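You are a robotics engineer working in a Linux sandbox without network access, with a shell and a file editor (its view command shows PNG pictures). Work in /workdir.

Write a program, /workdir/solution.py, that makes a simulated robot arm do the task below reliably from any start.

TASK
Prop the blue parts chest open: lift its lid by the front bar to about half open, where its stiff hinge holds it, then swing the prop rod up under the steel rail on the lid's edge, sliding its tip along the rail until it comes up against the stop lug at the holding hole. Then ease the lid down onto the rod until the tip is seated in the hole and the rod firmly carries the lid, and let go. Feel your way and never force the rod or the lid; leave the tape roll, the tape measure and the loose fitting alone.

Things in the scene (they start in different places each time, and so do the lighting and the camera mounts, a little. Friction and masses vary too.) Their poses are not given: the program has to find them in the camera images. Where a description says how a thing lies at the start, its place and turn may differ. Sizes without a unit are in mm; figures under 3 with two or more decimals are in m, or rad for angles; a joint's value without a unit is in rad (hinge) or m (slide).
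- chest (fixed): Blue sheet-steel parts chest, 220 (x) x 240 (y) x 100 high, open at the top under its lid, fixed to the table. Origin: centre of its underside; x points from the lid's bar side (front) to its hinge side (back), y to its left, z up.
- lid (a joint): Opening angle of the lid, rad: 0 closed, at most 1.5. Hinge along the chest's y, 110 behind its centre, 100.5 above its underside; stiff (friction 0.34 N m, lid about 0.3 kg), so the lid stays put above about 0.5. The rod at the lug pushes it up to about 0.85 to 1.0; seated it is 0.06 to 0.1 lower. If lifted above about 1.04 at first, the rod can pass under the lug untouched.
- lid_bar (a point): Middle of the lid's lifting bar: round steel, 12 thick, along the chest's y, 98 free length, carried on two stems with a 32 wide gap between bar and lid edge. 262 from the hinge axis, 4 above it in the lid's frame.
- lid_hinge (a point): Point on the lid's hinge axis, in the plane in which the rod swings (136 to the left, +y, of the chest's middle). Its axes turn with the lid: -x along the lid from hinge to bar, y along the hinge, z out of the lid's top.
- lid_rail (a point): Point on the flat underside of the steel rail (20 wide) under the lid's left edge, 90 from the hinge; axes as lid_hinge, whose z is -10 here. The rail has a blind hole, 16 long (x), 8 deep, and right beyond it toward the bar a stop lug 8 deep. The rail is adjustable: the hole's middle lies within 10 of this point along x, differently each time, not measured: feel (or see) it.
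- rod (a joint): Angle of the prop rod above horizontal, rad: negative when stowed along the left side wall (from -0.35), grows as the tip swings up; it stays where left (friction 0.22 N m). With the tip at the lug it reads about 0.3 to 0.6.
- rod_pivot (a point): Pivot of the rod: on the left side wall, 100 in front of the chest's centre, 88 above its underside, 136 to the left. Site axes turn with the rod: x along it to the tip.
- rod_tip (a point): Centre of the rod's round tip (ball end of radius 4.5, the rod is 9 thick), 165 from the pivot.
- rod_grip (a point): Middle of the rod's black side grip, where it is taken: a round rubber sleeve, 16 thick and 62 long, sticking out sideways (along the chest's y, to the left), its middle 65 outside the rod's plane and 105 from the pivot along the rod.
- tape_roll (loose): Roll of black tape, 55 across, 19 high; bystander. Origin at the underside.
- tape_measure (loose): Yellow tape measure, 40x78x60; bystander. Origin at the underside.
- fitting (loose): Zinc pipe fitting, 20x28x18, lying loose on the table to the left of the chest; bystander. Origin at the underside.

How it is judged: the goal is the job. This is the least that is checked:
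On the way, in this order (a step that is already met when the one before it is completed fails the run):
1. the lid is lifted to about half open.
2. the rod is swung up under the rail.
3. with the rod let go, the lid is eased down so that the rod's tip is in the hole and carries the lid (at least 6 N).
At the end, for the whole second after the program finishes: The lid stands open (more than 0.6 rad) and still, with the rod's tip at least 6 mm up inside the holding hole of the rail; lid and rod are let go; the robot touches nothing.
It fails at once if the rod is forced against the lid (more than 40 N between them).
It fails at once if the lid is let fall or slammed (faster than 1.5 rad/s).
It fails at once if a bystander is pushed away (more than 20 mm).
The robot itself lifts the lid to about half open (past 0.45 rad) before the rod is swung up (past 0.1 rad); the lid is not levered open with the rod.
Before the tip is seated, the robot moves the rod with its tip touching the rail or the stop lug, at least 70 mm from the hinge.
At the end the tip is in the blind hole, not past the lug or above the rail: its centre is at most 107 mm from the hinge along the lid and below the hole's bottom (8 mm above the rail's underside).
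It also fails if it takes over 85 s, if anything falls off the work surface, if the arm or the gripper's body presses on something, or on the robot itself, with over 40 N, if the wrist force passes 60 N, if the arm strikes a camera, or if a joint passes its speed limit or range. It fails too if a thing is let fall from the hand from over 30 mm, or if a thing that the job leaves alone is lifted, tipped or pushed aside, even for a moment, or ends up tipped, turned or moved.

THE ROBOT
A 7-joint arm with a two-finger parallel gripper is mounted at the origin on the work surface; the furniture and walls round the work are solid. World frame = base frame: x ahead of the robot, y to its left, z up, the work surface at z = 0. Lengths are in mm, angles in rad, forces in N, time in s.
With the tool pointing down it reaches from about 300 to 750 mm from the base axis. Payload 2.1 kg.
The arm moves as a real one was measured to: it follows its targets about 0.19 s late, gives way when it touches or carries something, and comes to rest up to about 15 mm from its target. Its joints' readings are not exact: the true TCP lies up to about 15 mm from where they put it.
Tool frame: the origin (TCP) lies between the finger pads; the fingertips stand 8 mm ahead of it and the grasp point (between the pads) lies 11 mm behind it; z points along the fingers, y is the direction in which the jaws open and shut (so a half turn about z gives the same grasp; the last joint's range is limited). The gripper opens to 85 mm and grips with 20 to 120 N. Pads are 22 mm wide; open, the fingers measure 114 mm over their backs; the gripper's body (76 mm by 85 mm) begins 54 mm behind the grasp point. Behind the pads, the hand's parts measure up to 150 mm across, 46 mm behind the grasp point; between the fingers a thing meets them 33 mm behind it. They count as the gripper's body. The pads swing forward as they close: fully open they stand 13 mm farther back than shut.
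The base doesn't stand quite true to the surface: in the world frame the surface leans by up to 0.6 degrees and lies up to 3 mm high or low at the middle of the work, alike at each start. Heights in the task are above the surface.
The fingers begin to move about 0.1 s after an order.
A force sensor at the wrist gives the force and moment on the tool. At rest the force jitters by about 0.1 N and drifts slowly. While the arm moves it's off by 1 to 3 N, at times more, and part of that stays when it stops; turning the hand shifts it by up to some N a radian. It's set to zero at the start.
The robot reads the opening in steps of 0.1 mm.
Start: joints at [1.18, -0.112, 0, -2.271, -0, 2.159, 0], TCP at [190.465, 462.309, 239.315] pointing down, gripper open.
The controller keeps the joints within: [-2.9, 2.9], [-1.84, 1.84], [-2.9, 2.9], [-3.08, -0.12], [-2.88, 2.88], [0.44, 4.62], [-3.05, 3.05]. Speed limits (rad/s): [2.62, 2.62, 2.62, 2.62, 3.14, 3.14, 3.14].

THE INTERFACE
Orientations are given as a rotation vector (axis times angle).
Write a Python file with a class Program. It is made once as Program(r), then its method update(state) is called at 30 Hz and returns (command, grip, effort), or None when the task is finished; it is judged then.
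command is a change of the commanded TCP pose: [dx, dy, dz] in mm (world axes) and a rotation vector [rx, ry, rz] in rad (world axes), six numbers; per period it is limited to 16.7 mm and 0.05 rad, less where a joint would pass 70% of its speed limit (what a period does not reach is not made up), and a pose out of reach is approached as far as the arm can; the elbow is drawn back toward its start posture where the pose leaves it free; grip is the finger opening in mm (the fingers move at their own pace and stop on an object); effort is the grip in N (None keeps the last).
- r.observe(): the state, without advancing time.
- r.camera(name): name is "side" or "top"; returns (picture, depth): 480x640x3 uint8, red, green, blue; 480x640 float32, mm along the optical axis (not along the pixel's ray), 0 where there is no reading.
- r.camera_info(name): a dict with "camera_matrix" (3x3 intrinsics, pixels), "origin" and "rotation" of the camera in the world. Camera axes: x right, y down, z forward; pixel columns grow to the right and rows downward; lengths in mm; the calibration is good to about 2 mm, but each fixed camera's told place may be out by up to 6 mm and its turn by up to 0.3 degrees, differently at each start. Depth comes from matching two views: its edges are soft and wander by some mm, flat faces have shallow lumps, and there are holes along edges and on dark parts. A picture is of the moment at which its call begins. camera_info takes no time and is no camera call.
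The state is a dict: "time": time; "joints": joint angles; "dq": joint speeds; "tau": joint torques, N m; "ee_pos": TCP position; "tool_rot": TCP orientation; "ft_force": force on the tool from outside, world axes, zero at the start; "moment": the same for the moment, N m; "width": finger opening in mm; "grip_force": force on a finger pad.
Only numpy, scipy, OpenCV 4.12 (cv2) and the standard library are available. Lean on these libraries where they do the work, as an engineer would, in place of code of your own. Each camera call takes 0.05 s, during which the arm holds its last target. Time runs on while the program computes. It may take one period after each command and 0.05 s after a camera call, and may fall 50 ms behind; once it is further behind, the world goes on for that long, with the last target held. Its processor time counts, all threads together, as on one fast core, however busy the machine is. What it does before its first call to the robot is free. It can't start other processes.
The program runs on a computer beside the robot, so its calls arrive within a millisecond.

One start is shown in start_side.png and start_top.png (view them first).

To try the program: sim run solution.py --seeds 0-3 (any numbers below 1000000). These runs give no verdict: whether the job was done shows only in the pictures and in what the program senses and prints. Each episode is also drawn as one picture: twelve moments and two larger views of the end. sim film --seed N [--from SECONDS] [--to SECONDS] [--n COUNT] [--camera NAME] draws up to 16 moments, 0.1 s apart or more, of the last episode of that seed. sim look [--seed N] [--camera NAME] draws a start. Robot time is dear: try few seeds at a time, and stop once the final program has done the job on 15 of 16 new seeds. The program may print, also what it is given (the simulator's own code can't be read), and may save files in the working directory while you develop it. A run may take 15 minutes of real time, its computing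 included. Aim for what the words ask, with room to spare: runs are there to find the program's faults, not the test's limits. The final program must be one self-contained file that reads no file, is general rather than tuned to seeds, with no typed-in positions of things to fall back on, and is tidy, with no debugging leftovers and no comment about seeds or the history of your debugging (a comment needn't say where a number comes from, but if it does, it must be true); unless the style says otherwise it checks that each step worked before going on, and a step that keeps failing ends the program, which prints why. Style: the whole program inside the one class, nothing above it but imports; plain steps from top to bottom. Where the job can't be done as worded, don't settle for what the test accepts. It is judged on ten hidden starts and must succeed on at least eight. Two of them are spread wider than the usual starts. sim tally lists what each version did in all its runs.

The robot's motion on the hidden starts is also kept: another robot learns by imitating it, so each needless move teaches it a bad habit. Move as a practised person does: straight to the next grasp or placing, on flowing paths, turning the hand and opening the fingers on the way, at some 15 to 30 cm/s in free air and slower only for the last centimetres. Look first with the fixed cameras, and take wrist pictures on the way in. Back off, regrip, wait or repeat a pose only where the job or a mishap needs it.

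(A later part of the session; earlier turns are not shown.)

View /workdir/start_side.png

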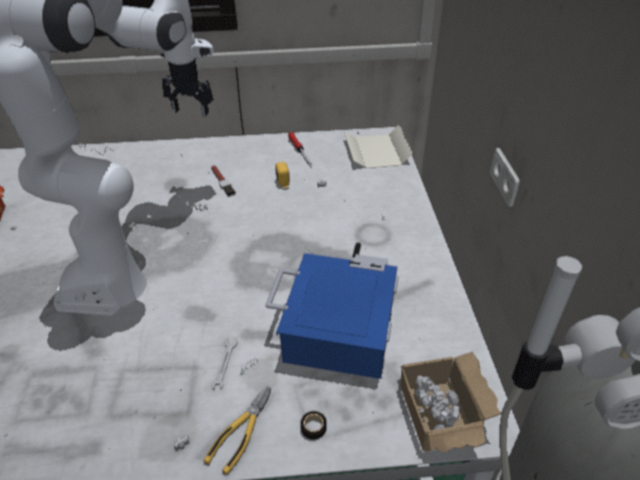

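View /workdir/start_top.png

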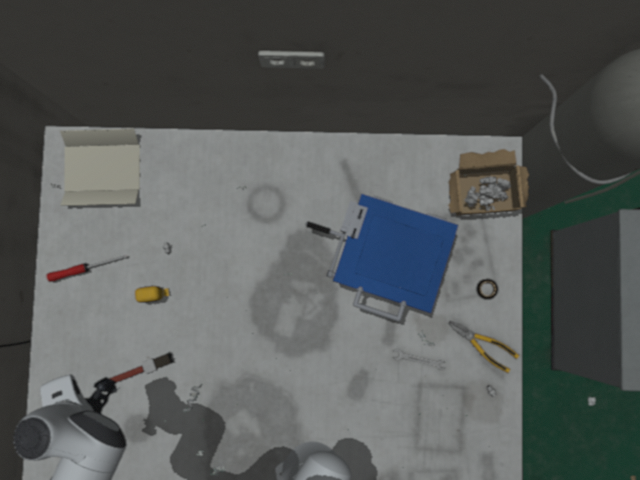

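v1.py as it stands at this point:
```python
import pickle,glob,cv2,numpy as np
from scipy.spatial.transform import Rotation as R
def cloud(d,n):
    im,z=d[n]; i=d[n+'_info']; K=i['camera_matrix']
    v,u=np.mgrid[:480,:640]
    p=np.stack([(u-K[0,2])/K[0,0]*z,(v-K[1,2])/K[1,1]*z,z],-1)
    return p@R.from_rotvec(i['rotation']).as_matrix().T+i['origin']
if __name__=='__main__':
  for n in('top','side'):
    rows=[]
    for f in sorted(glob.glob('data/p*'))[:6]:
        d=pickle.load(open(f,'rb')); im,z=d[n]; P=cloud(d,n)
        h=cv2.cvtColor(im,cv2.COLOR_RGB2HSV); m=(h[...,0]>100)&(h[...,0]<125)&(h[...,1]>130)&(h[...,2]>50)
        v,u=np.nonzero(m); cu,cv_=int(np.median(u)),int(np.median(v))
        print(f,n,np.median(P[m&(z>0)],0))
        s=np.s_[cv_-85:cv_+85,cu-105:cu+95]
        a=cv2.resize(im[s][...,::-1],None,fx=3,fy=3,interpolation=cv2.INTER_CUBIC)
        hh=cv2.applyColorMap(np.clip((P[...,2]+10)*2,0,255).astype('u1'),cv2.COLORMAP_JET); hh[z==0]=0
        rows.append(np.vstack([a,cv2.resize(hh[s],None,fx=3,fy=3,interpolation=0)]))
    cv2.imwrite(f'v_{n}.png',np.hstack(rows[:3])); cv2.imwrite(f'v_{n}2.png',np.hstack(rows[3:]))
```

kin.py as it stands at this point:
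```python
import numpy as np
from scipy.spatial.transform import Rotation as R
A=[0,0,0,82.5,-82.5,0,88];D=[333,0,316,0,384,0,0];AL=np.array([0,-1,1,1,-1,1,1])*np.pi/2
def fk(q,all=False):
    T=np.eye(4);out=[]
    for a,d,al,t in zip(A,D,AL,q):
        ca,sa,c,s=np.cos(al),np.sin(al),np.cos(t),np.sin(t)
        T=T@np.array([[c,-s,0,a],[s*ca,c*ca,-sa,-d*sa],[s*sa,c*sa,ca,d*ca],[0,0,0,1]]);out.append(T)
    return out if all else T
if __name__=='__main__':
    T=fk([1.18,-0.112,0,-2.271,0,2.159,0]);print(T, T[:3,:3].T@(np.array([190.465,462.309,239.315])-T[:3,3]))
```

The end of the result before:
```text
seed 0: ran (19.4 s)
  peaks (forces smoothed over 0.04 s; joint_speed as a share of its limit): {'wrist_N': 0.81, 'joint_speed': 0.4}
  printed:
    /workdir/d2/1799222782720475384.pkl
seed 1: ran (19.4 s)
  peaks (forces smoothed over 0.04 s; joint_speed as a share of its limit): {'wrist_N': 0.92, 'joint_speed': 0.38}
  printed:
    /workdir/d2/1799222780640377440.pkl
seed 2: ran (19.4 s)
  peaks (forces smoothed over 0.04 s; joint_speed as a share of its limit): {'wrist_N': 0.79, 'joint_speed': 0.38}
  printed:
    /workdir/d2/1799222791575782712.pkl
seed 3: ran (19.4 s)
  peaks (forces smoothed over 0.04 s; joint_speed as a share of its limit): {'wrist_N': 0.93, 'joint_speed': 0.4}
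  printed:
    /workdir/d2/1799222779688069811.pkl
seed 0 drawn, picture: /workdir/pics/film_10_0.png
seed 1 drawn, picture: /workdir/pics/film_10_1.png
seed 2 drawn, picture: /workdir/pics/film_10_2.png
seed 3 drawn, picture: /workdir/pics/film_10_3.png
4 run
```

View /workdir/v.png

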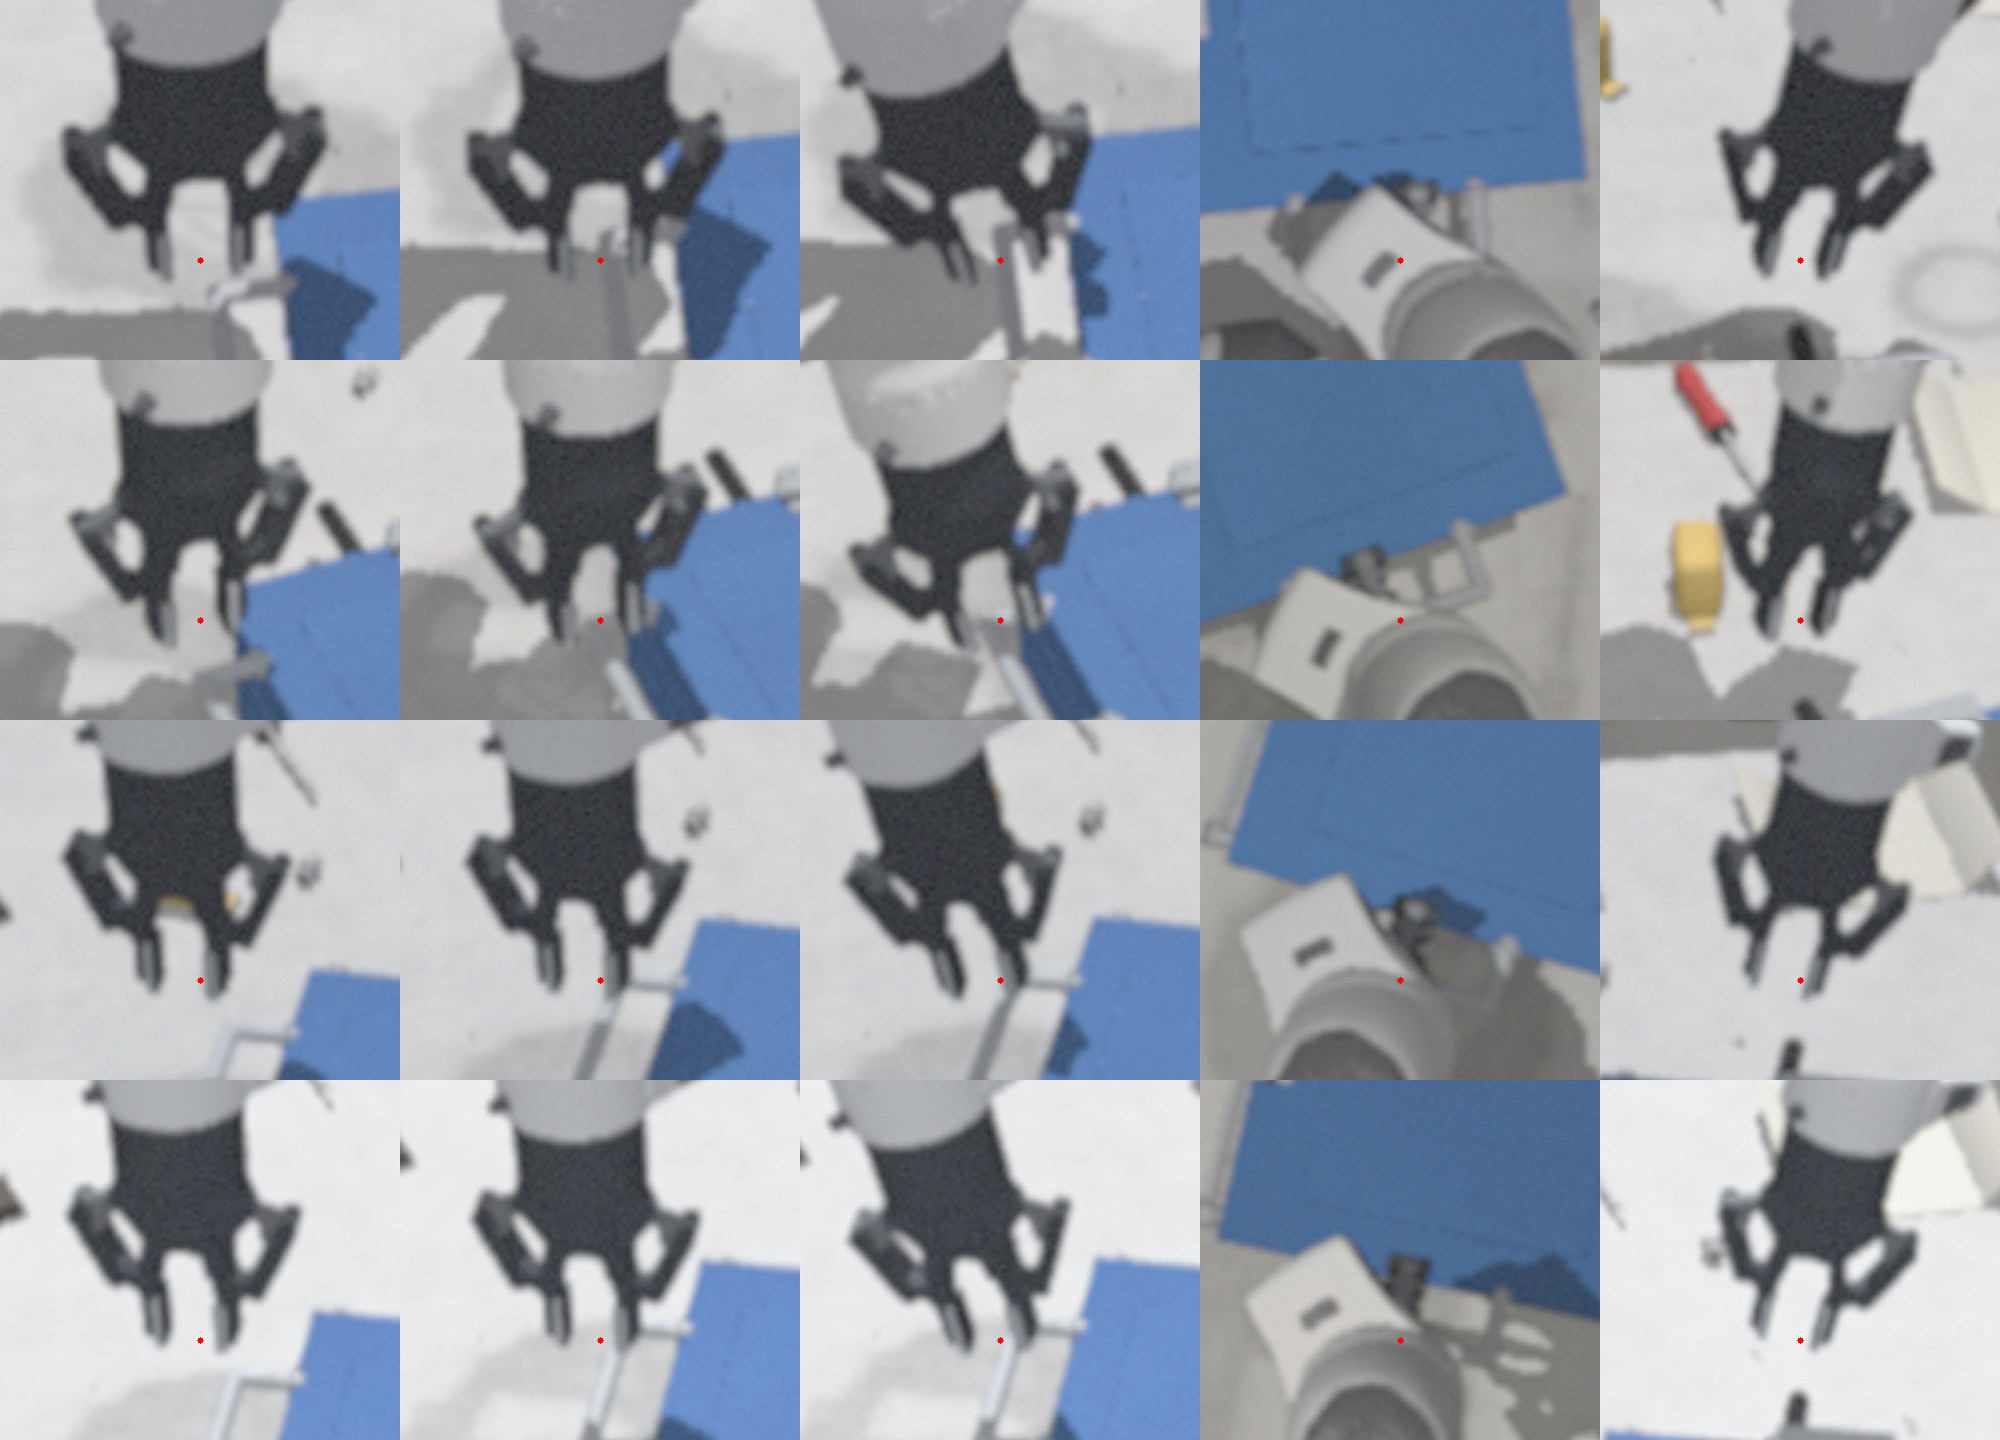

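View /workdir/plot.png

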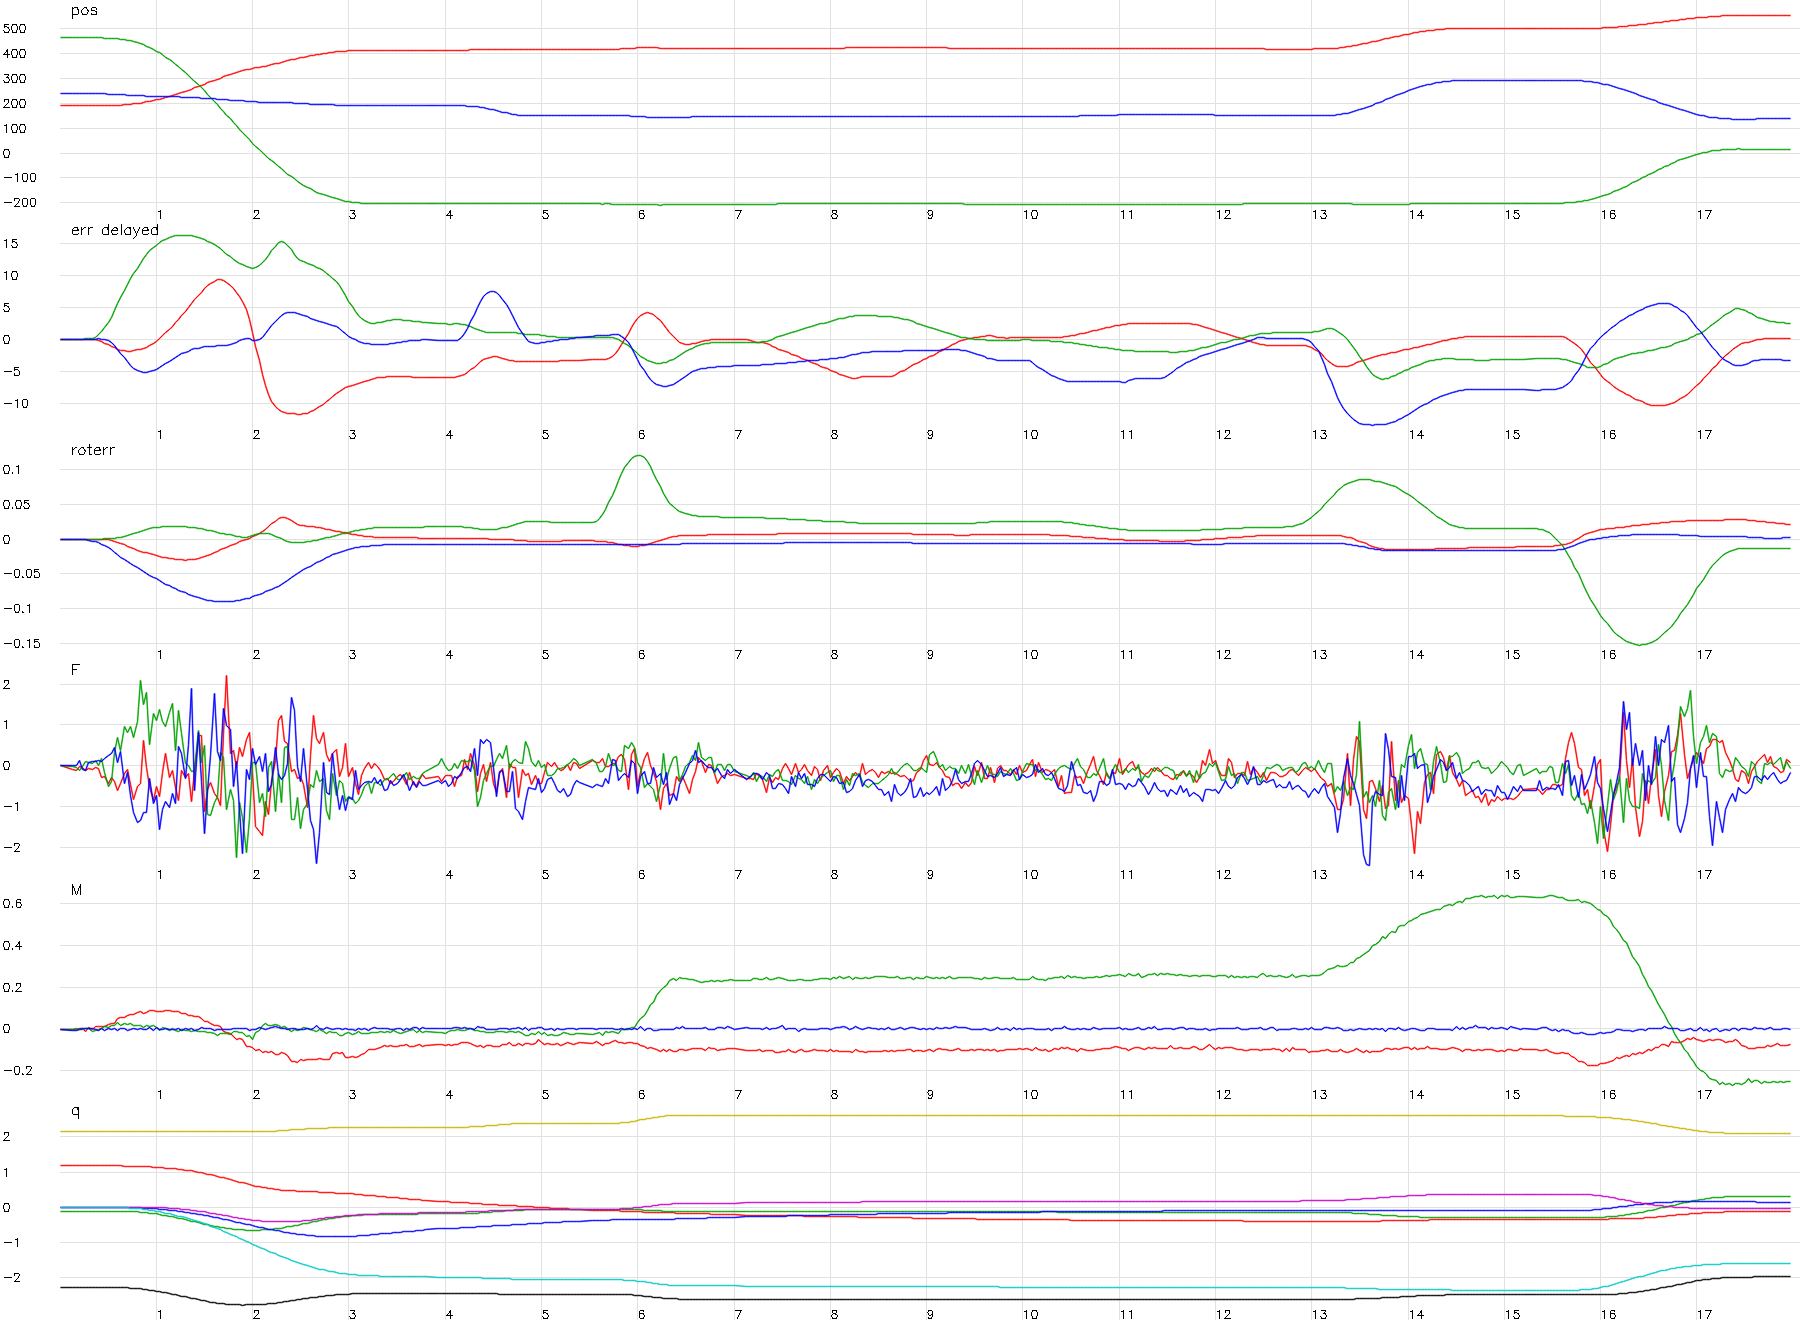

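```bash
cd /workdir; cat > per.py <<'E'
import pickle,glob,cv2,numpy as np,time
from itertools import product
from scipy.spatial.transform import Rotation as R
from scipy.optimize import least_squares
def project(i,P):
    p=(np.asarray(P)-i['origin'])@R.from_rotvec(i['rotation']).as_matrix()@i['camera_matrix'].T
    return p[...,:2]/p[...,2:]
def box(x,y,z): return np.array(list(product(x,y,z)),float)
def outline(im):
    f=im.astype('f4');m=(f[...,2]-f[...,0]>.25*(f[...,2]+f[...,0])+6)&(f[...,2]>f[...,1])
    m=cv2.morphologyEx(m.astype('u1'),cv2.MORPH_OPEN,np.ones((3,3)))
    return max(cv2.findContours(m,cv2.RETR_EXTERNAL,cv2.CHAIN_APPROX_NONE)[0],key=cv2.contourArea)[:,0].astype(float)
BODY=np.vstack([box((-114,110),(-124,124),(100.5,103)),box((-110,110),(-120,120),(0,))])
def place(p,P): return R.from_euler('z',p[2]).apply(P)+[p[0],p[1],0]
def fit(im,i,p0):
    c=outline(im)
    def res(p):
        u=project(i,place(p,BODY));h=u[cv2.convexHull(u.astype('f4'),returnPoints=False)[:,0]]
        e=np.roll(h,-1,0)-h;n=e[:,::-1]*[1,-1]/np.linalg.norm(e,axis=1)[:,None]
        return (c@n.T-(h*n).sum(1)).max(1)-p[3]
    r=least_squares(res,np.r_[p0,0],loss='cauchy',f_scale=.7,x_scale=[1,1,.01,.5]);return r.x,np.mean(abs(r.fun)<1)
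def guess(im,i):
    c=outline(im);ray=np.c_[c,np.ones(len(c))]@np.linalg.inv(i['camera_matrix']).T@R.from_rotvec(i['rotation']).as_matrix().T
    p=i['origin']+ray*((103-i['origin'][2])/ray[:,2:]);c,_,a=cv2.minAreaRect(p[:,:2].astype('f4'))
    return np.r_[c,np.radians((a+45)%90-45)]
if __name__=='__main__':
  rows=[]
  for f in sorted(glob.glob('data/p*')):
    d=pickle.load(open(f,'rb'));g=guess(d['top'][0],d['top_info']);L=[]
    for n in('top','side'):
        t=time.time();p,q=fit(d[n][0],d[n+'_info'],g);print(n,p.round(3),q.round(2),round(time.time()-t,3))
        i=d[n+'_info'];u,v=project(i,place(p,[0,170,80]));S=7
        im=cv2.warpAffine(d[n][0][...,::-1],np.array([[S,0,300-S*u],[0,S,240-S*v]]),(600,480),flags=cv2.INTER_CUBIC);im=(255*(im/255)**.6).astype('u1')
        dot=lambda P,c:[cv2.circle(im,tuple(((x-[u,v])*S+[300,240]).round().astype(int)),2,c,-1) for x in project(i,place(p,np.atleast_2d(P)))]
        dot(BODY,(0,255,0))
        for b in(-.35,-.25,-.15): dot([[-100+105*np.cos(b),y,88+105*np.sin(b)] for y in(170,201,232)],(0,0,255))
        dot([[110-s,146,104] for s in(30,50,70,90,110,130)],(0,255,255));dot([-100,136,88],(255,0,255))
        L.append(im)
    rows.append(np.vstack(L))
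  cv2.imwrite('v.png',cv2.resize(np.vstack([np.hstack(rows[:3]),np.hstack(rows[3:6])]),None,fx=.9,fy=.9))
E
python3 per.py
```

View /workdir/v.png

```text
top [ 5.70878e+02 -1.93098e+02  8.00000e-02 -5.77000e-01] 0.85 0.043
side [ 5.74269e+02 -1.88837e+02  7.40000e-02 -1.03300e+00] 0.79 0.036
top [ 5.80281e+02 -3.58800e+00 -2.94000e-01 -5.61000e-01] 0.83 0.026
side [ 5.72344e+02 -5.92000e-01 -2.96000e-01 -1.16100e+00] 0.78 0.036
top [ 6.01925e+02 -3.24240e+01  3.17000e-01 -6.88000e-01] 0.82 0.029
side [ 6.09407e+02 -4.38720e+01  3.04000e-01 -1.12300e+00] 0.68 0.03
top [ 5.82599e+02 -4.45240e+01 -2.42000e-01 -7.24000e-01] 0.84 0.029
side [ 5.80248e+02 -3.59360e+01 -2.47000e-01 -6.25000e-01] 0.79 0.035
top [ 5.78104e+02 -1.34337e+02 -2.53000e-01 -6.83000e-01] 0.84 0.03
side [ 5.82479e+02 -1.38746e+02 -2.46000e-01 -7.77000e-01] 0.51 0.037
top [ 5.94716e+02 -8.10920e+01 -1.17000e-01 -6.77000e-01] 0.84 0.02
side [ 5.94157e+02 -7.59240e+01 -1.16000e-01 -7.25000e-01] 0.78 0.032
```

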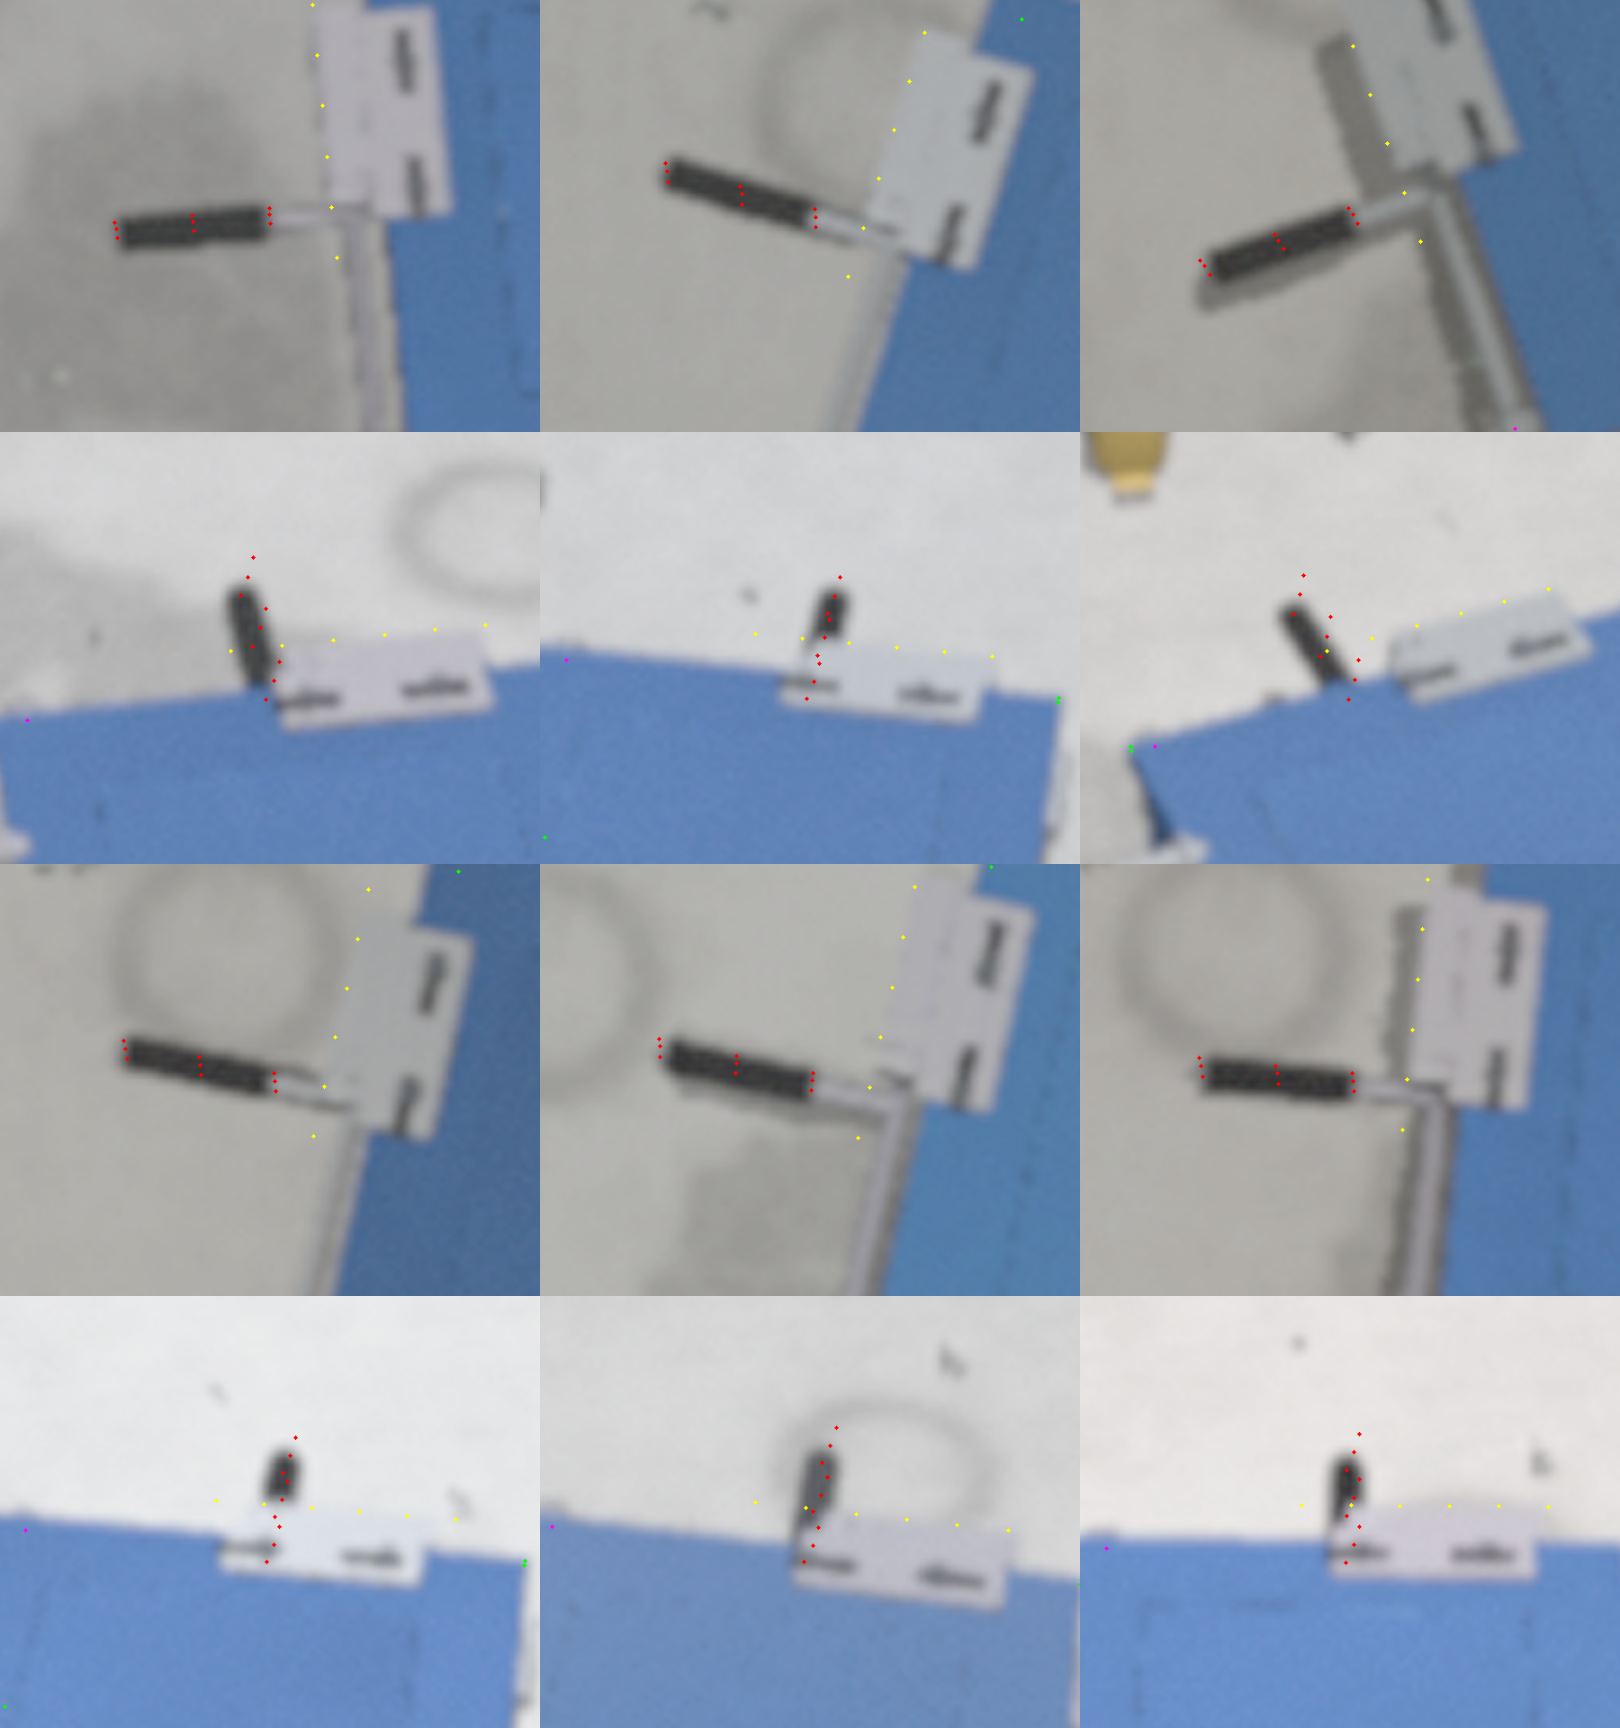

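```bash
cd /workdir; cat > per2.py <<'E'
from per import *
from v1 import cloud
ang=np.linspace(0,2*np.pi,12,endpoint=False);ring=np.c_[np.cos(ang),np.sin(ang)]
def link(a,b,r,half):
    yz=np.vstack([a+r*ring,b+r*ring]);return np.vstack([np.c_[np.full(len(yz),x),yz] for x in(-half,half)])
def hand(w=30):
    f=[box((-11,11),(15,24),(-30,8)),link((21,-34),(40,-43),6,13),link((40,-43),(60,-87),6,13),link((60,-87),(30,-100),6,10),link((13,-94),(22,-37),6,19)]
    body=np.vstack([np.c_[38*ring,np.full(12,z)] for z in(-165,-100)]+[box((-28,28),(-20,20),(-82,))])
    return f+[p*[1,-1,1] for p in f]+[body]
def match(im,i,pos,rot,parts,S=4):
    c=project(i,pos+rot.apply([0,0,-45]));lo=np.round(c-[48,40]).astype(int);M=14
    u=[project(i,pos+rot.apply(p)) for p in parts]
    top=project(i,pos+rot.apply([0,0,-105]))[1]
    a=np.vstack(u);lo=np.floor([a[:,0].min()-4,top-4]).astype(int);hi=np.ceil(a.max(0)+4).astype(int)
    T=np.zeros(((hi-lo)[::-1]*S),'u1')
    for p in u: cv2.fillConvexPoly(T,cv2.convexHull(np.round(((p-lo+.5)*S-.5)*16).astype('i4')),255,shift=4)
    T=cv2.GaussianBlur(T,(0,0),S*.8).astype('f4')
    V=im.max(2)[lo[1]-M:hi[1]+M,lo[0]-M:hi[0]+M].astype('f4')
    ref=np.percentile(V,90)
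    D=np.clip((.6*ref-V)/(.4*ref),0,1)
    D=cv2.resize(D,None,fx=S,fy=S,interpolation=cv2.INTER_LINEAR)
    r=cv2.matchTemplate(D,T,cv2.TM_CCOEFF_NORMED);_,q,_,l=cv2.minMaxLoc(r)
    vis=np.dstack([D*255]*3);vis[l[1]:l[1]+T.shape[0],l[0]:l[0]+T.shape[1],2]=T
    return np.array(l)/S-M,q,cv2.resize(vis.astype('u1'),(440,360))
if __name__=='__main__':
  rows=[]
  for f in sorted(glob.glob('d2/*')):
    log,pics,C=pickle.load(open(f,'rb'));L=[];print(f)
    d=pics[0];g=guess(d['top'][0],d['top_info'])
    pt=fit(d['top'][0],d['top_info'],g)[0];ps=fit(d['side'][0],d['side_info'],g)[0];print('  side-top',(ps-pt).round(2))
    P=cloud(d,'side');u=project(d['side_info'],place(ps,np.array(list(product(range(-90,90,5),range(-100,90,5),[103]))))).round().astype(int);p=P[u[:,1],u[:,0]];print('  lid z by depth',np.median(p[:,2]))
    for k in(1,2,3,4,5):
        d=pics[k];st=d['side_state'];i=d['side_info'];t=time.time();rot=R.from_rotvec(st['tool_rot'])
        o,q,vis=match(d['side'][0],i,st['ee_pos'],rot,hand());L.append(vis);t=time.time()-t
        Rc=R.from_rotvec(i['rotation']).as_matrix();pc=(st['ee_pos']+rot.apply([0,0,-60])-i['origin'])@Rc
        dl=Rc@np.r_[o*pc[2]/536.5,0]
        # depth on the body
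        pts=np.array([[-38*np.cos(a),38*np.sin(a),z] for a in np.linspace(-.5,.5,9) for z in range(-135,-100,4)]);W=st['ee_pos']+rot.apply(pts)+dl
        u=project(i,W).round().astype(int);z=d['side'][1][u[:,1],u[:,0]];e=(z-((W-i['origin'])@Rc)[:,2])[z>0]
        print('  ',k,(o*pc[2]/536.5).round(1),round(q,2),round(t,3),'depth',np.median(e).round(1),(z>0).mean().round(2))
    rows.append(np.hstack(L[:4]))
  cv2.imwrite('v.png',np.vstack(rows))
E
python3 per2.py
```

View /workdir/v.png

```text
d2/1799222779688069811.pkl
  side-top [ 3.42  4.29 -0.   -0.45]
  lid z by depth 103.95338537945594
   1 [ 0.5 -1.5] 0.86 0.041 depth 21.5 0.83
   2 [ 0.5 -1. ] 0.77 0.035 depth 27.2 0.86
   3 [ 1.  -0.5] 0.8 0.034 depth 33.7 0.53
   4 [ 0.  -0.9] 0.89 0.034 depth 14.1 0.84
   5 [-2.4  0. ] 0.88 0.031 depth 32.0 0.8
d2/1799222780640377440.pkl
  side-top [ 7.460e+00 -1.143e+01 -1.000e-02 -4.500e-01]
  lid z by depth 109.69002689119048
   1 [-2.2  0. ] 0.86 0.034 depth 13.5 0.81
   2 [-2.2  0.6] 0.81 0.034 depth 22.8 0.91
   3 [-1.7  0.6] 0.84 0.033 depth 9.7 0.96
   4 [0.  2.6] 0.9 0.033 depth 16.6 0.99
   5 [-3.9  0. ] 0.9 0.031 depth 13.7 0.99
d2/1799222782720475384.pkl
  side-top [-7.9   2.96 -0.   -0.61]
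  lid z by depth 104.58090320396809
   1 [-7.5 -1.2] 0.88 0.033 depth 14.6 0.59
   2 [-7.7 -1.8] 0.87 0.032 depth 25.0 0.78
   3 [-7.7 -1.2] 0.88 0.031 depth 13.7 0.99
   4 [-7.1 -0.5] 0.85 0.034 depth 11.6 0.47
   5 [-10.4   0.7] 0.89 0.031 depth 32.4 1.0
d2/1799222791575782712.pkl
  side-top [-2.34  8.61 -0.01  0.07]
  lid z by depth 111.50151664711223
   1 [-2.8 -5.7] 0.87 0.032 depth 24.1 0.96
   2 [-2.3 -5.8] 0.88 0.032 depth 14.5 0.91
   3 [-2.9 -5.2] 0.88 0.032 depth 23.7 0.93
   4 [-3.2 -4.3] 0.86 0.035 depth 25.0 0.86
   5 [-5.8 -5.8] 0.87 0.031 depth 29.8 0.69
```

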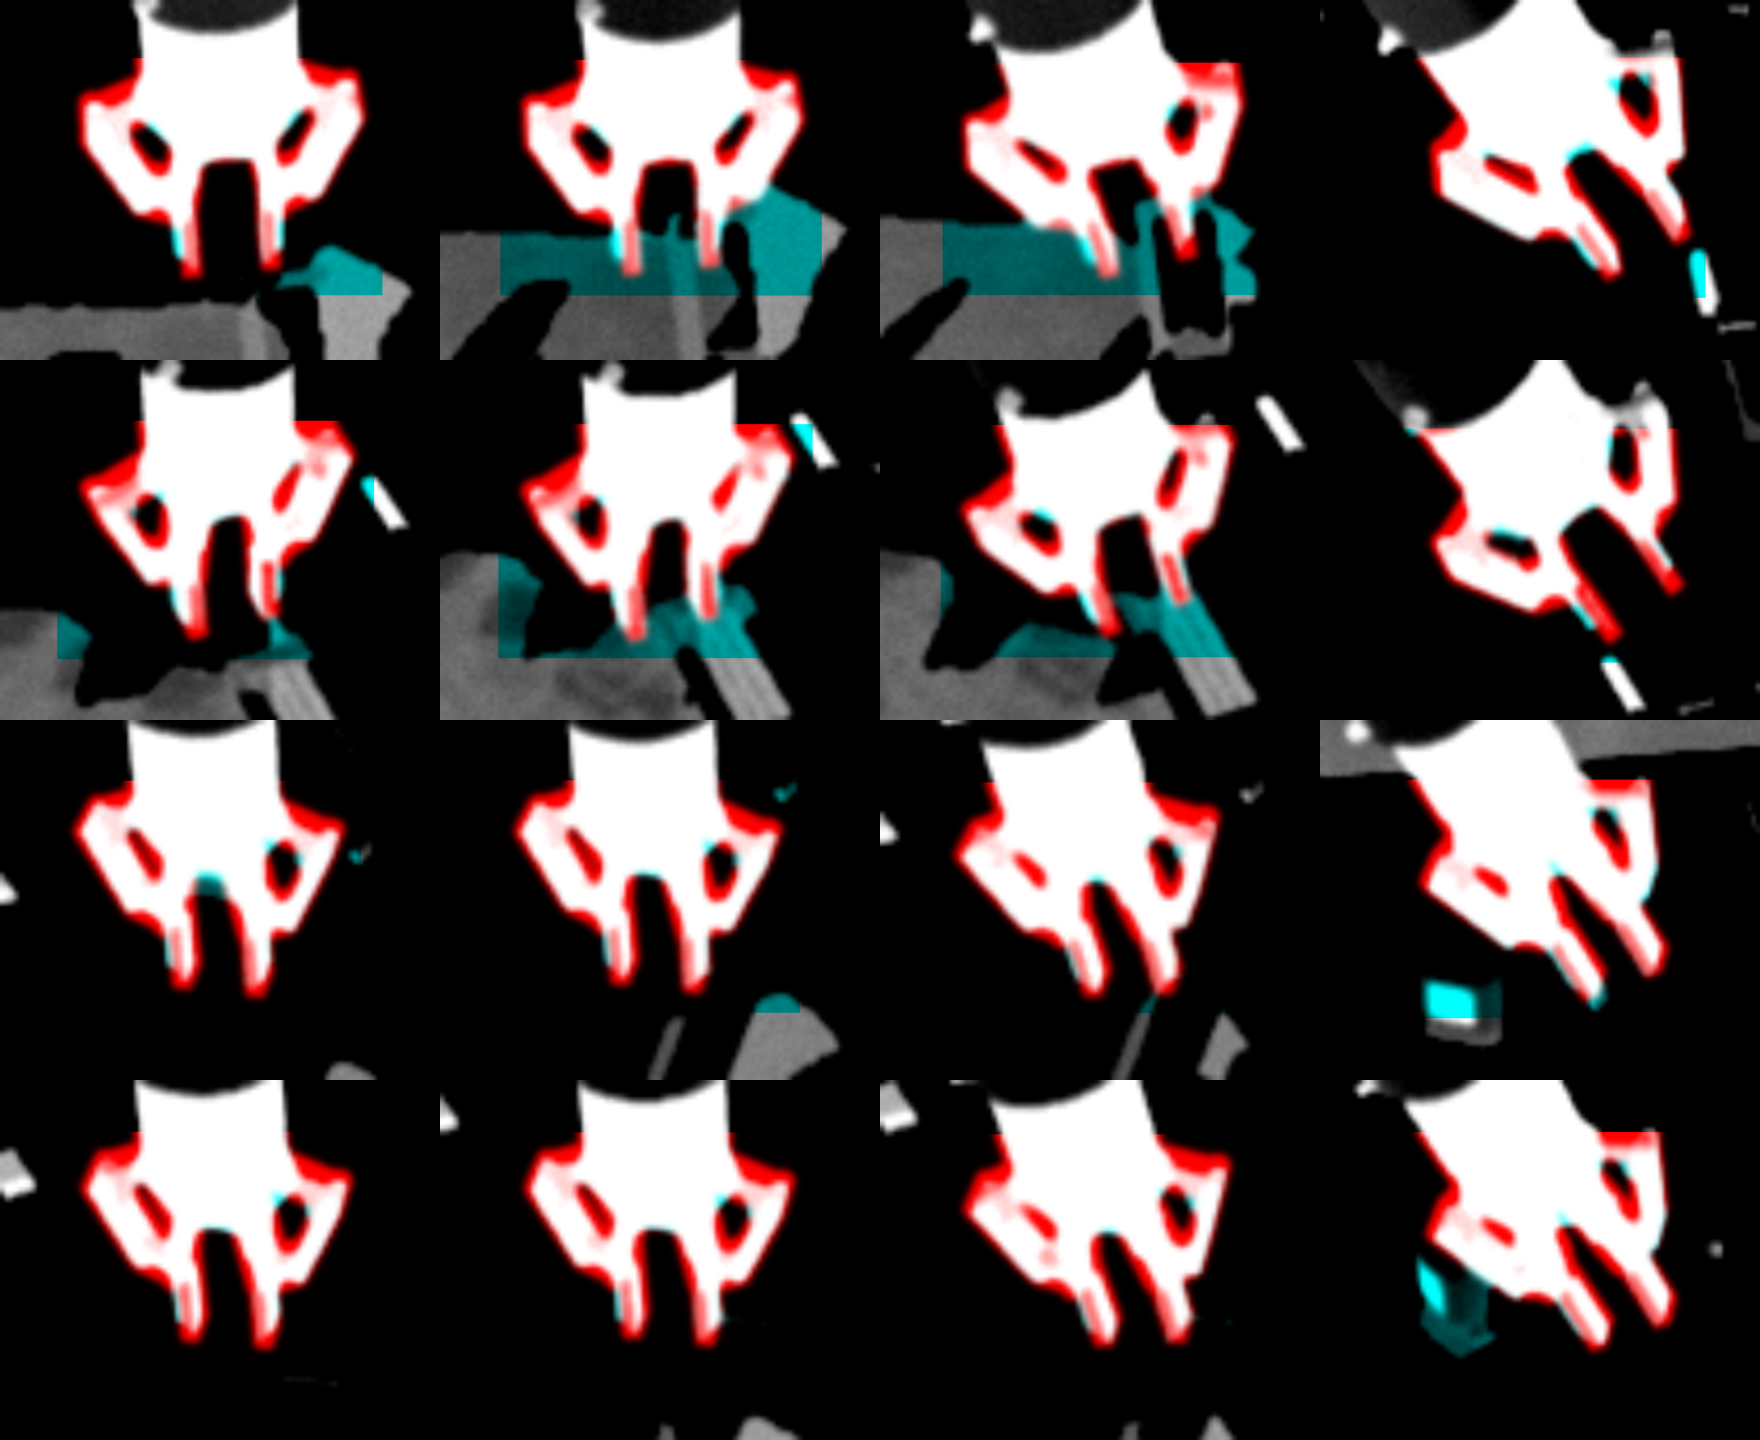

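```bash
cd /workdir; cat > v4.py <<'E'
from per import *
from kin import fk
rows=[]
for f in sorted(glob.glob('d2/*'))[1:3]:
    log,pics,C=pickle.load(open(f,'rb'));L=[]
    for n in('top','side'):
        d=pics[5];i=d[n+'_info'];T=fk(d[n+'_state']['joints'],True);u,v=project(i,T[4][:3,3]);S=3
        im=cv2.warpAffine(d[n][0][...,::-1],np.array([[S,0,450-S*u],[0,S,300-S*v]]),(900,700),flags=cv2.INTER_CUBIC)
        dot=lambda P,c:[cv2.circle(im,tuple(((x-[u,v])*S+[450,300]).round().astype(int)),3,c,-1) for x in project(i,np.atleast_2d(P))]
        dot([(T[4]@[0,y,0,1])[:3] for y in range(-125,1,25)],(0,0,255));dot([(T[4]@[0,y,0,1])[:3] for y in range(25,126,25)],(0,255,0))
        dot([(T[4]@[0,0,z,1])[:3] for z in range(-300,0,50)],(255,0,0));dot([(T[6]@[0,0,z,1])[:3] for z in range(0,273,50)],(0,255,255))
        L.append(im)
    rows.append(np.hstack(L))
cv2.imwrite('v.png',np.vstack(rows))
E
python3 v4.py
```

View /workdir/v.png

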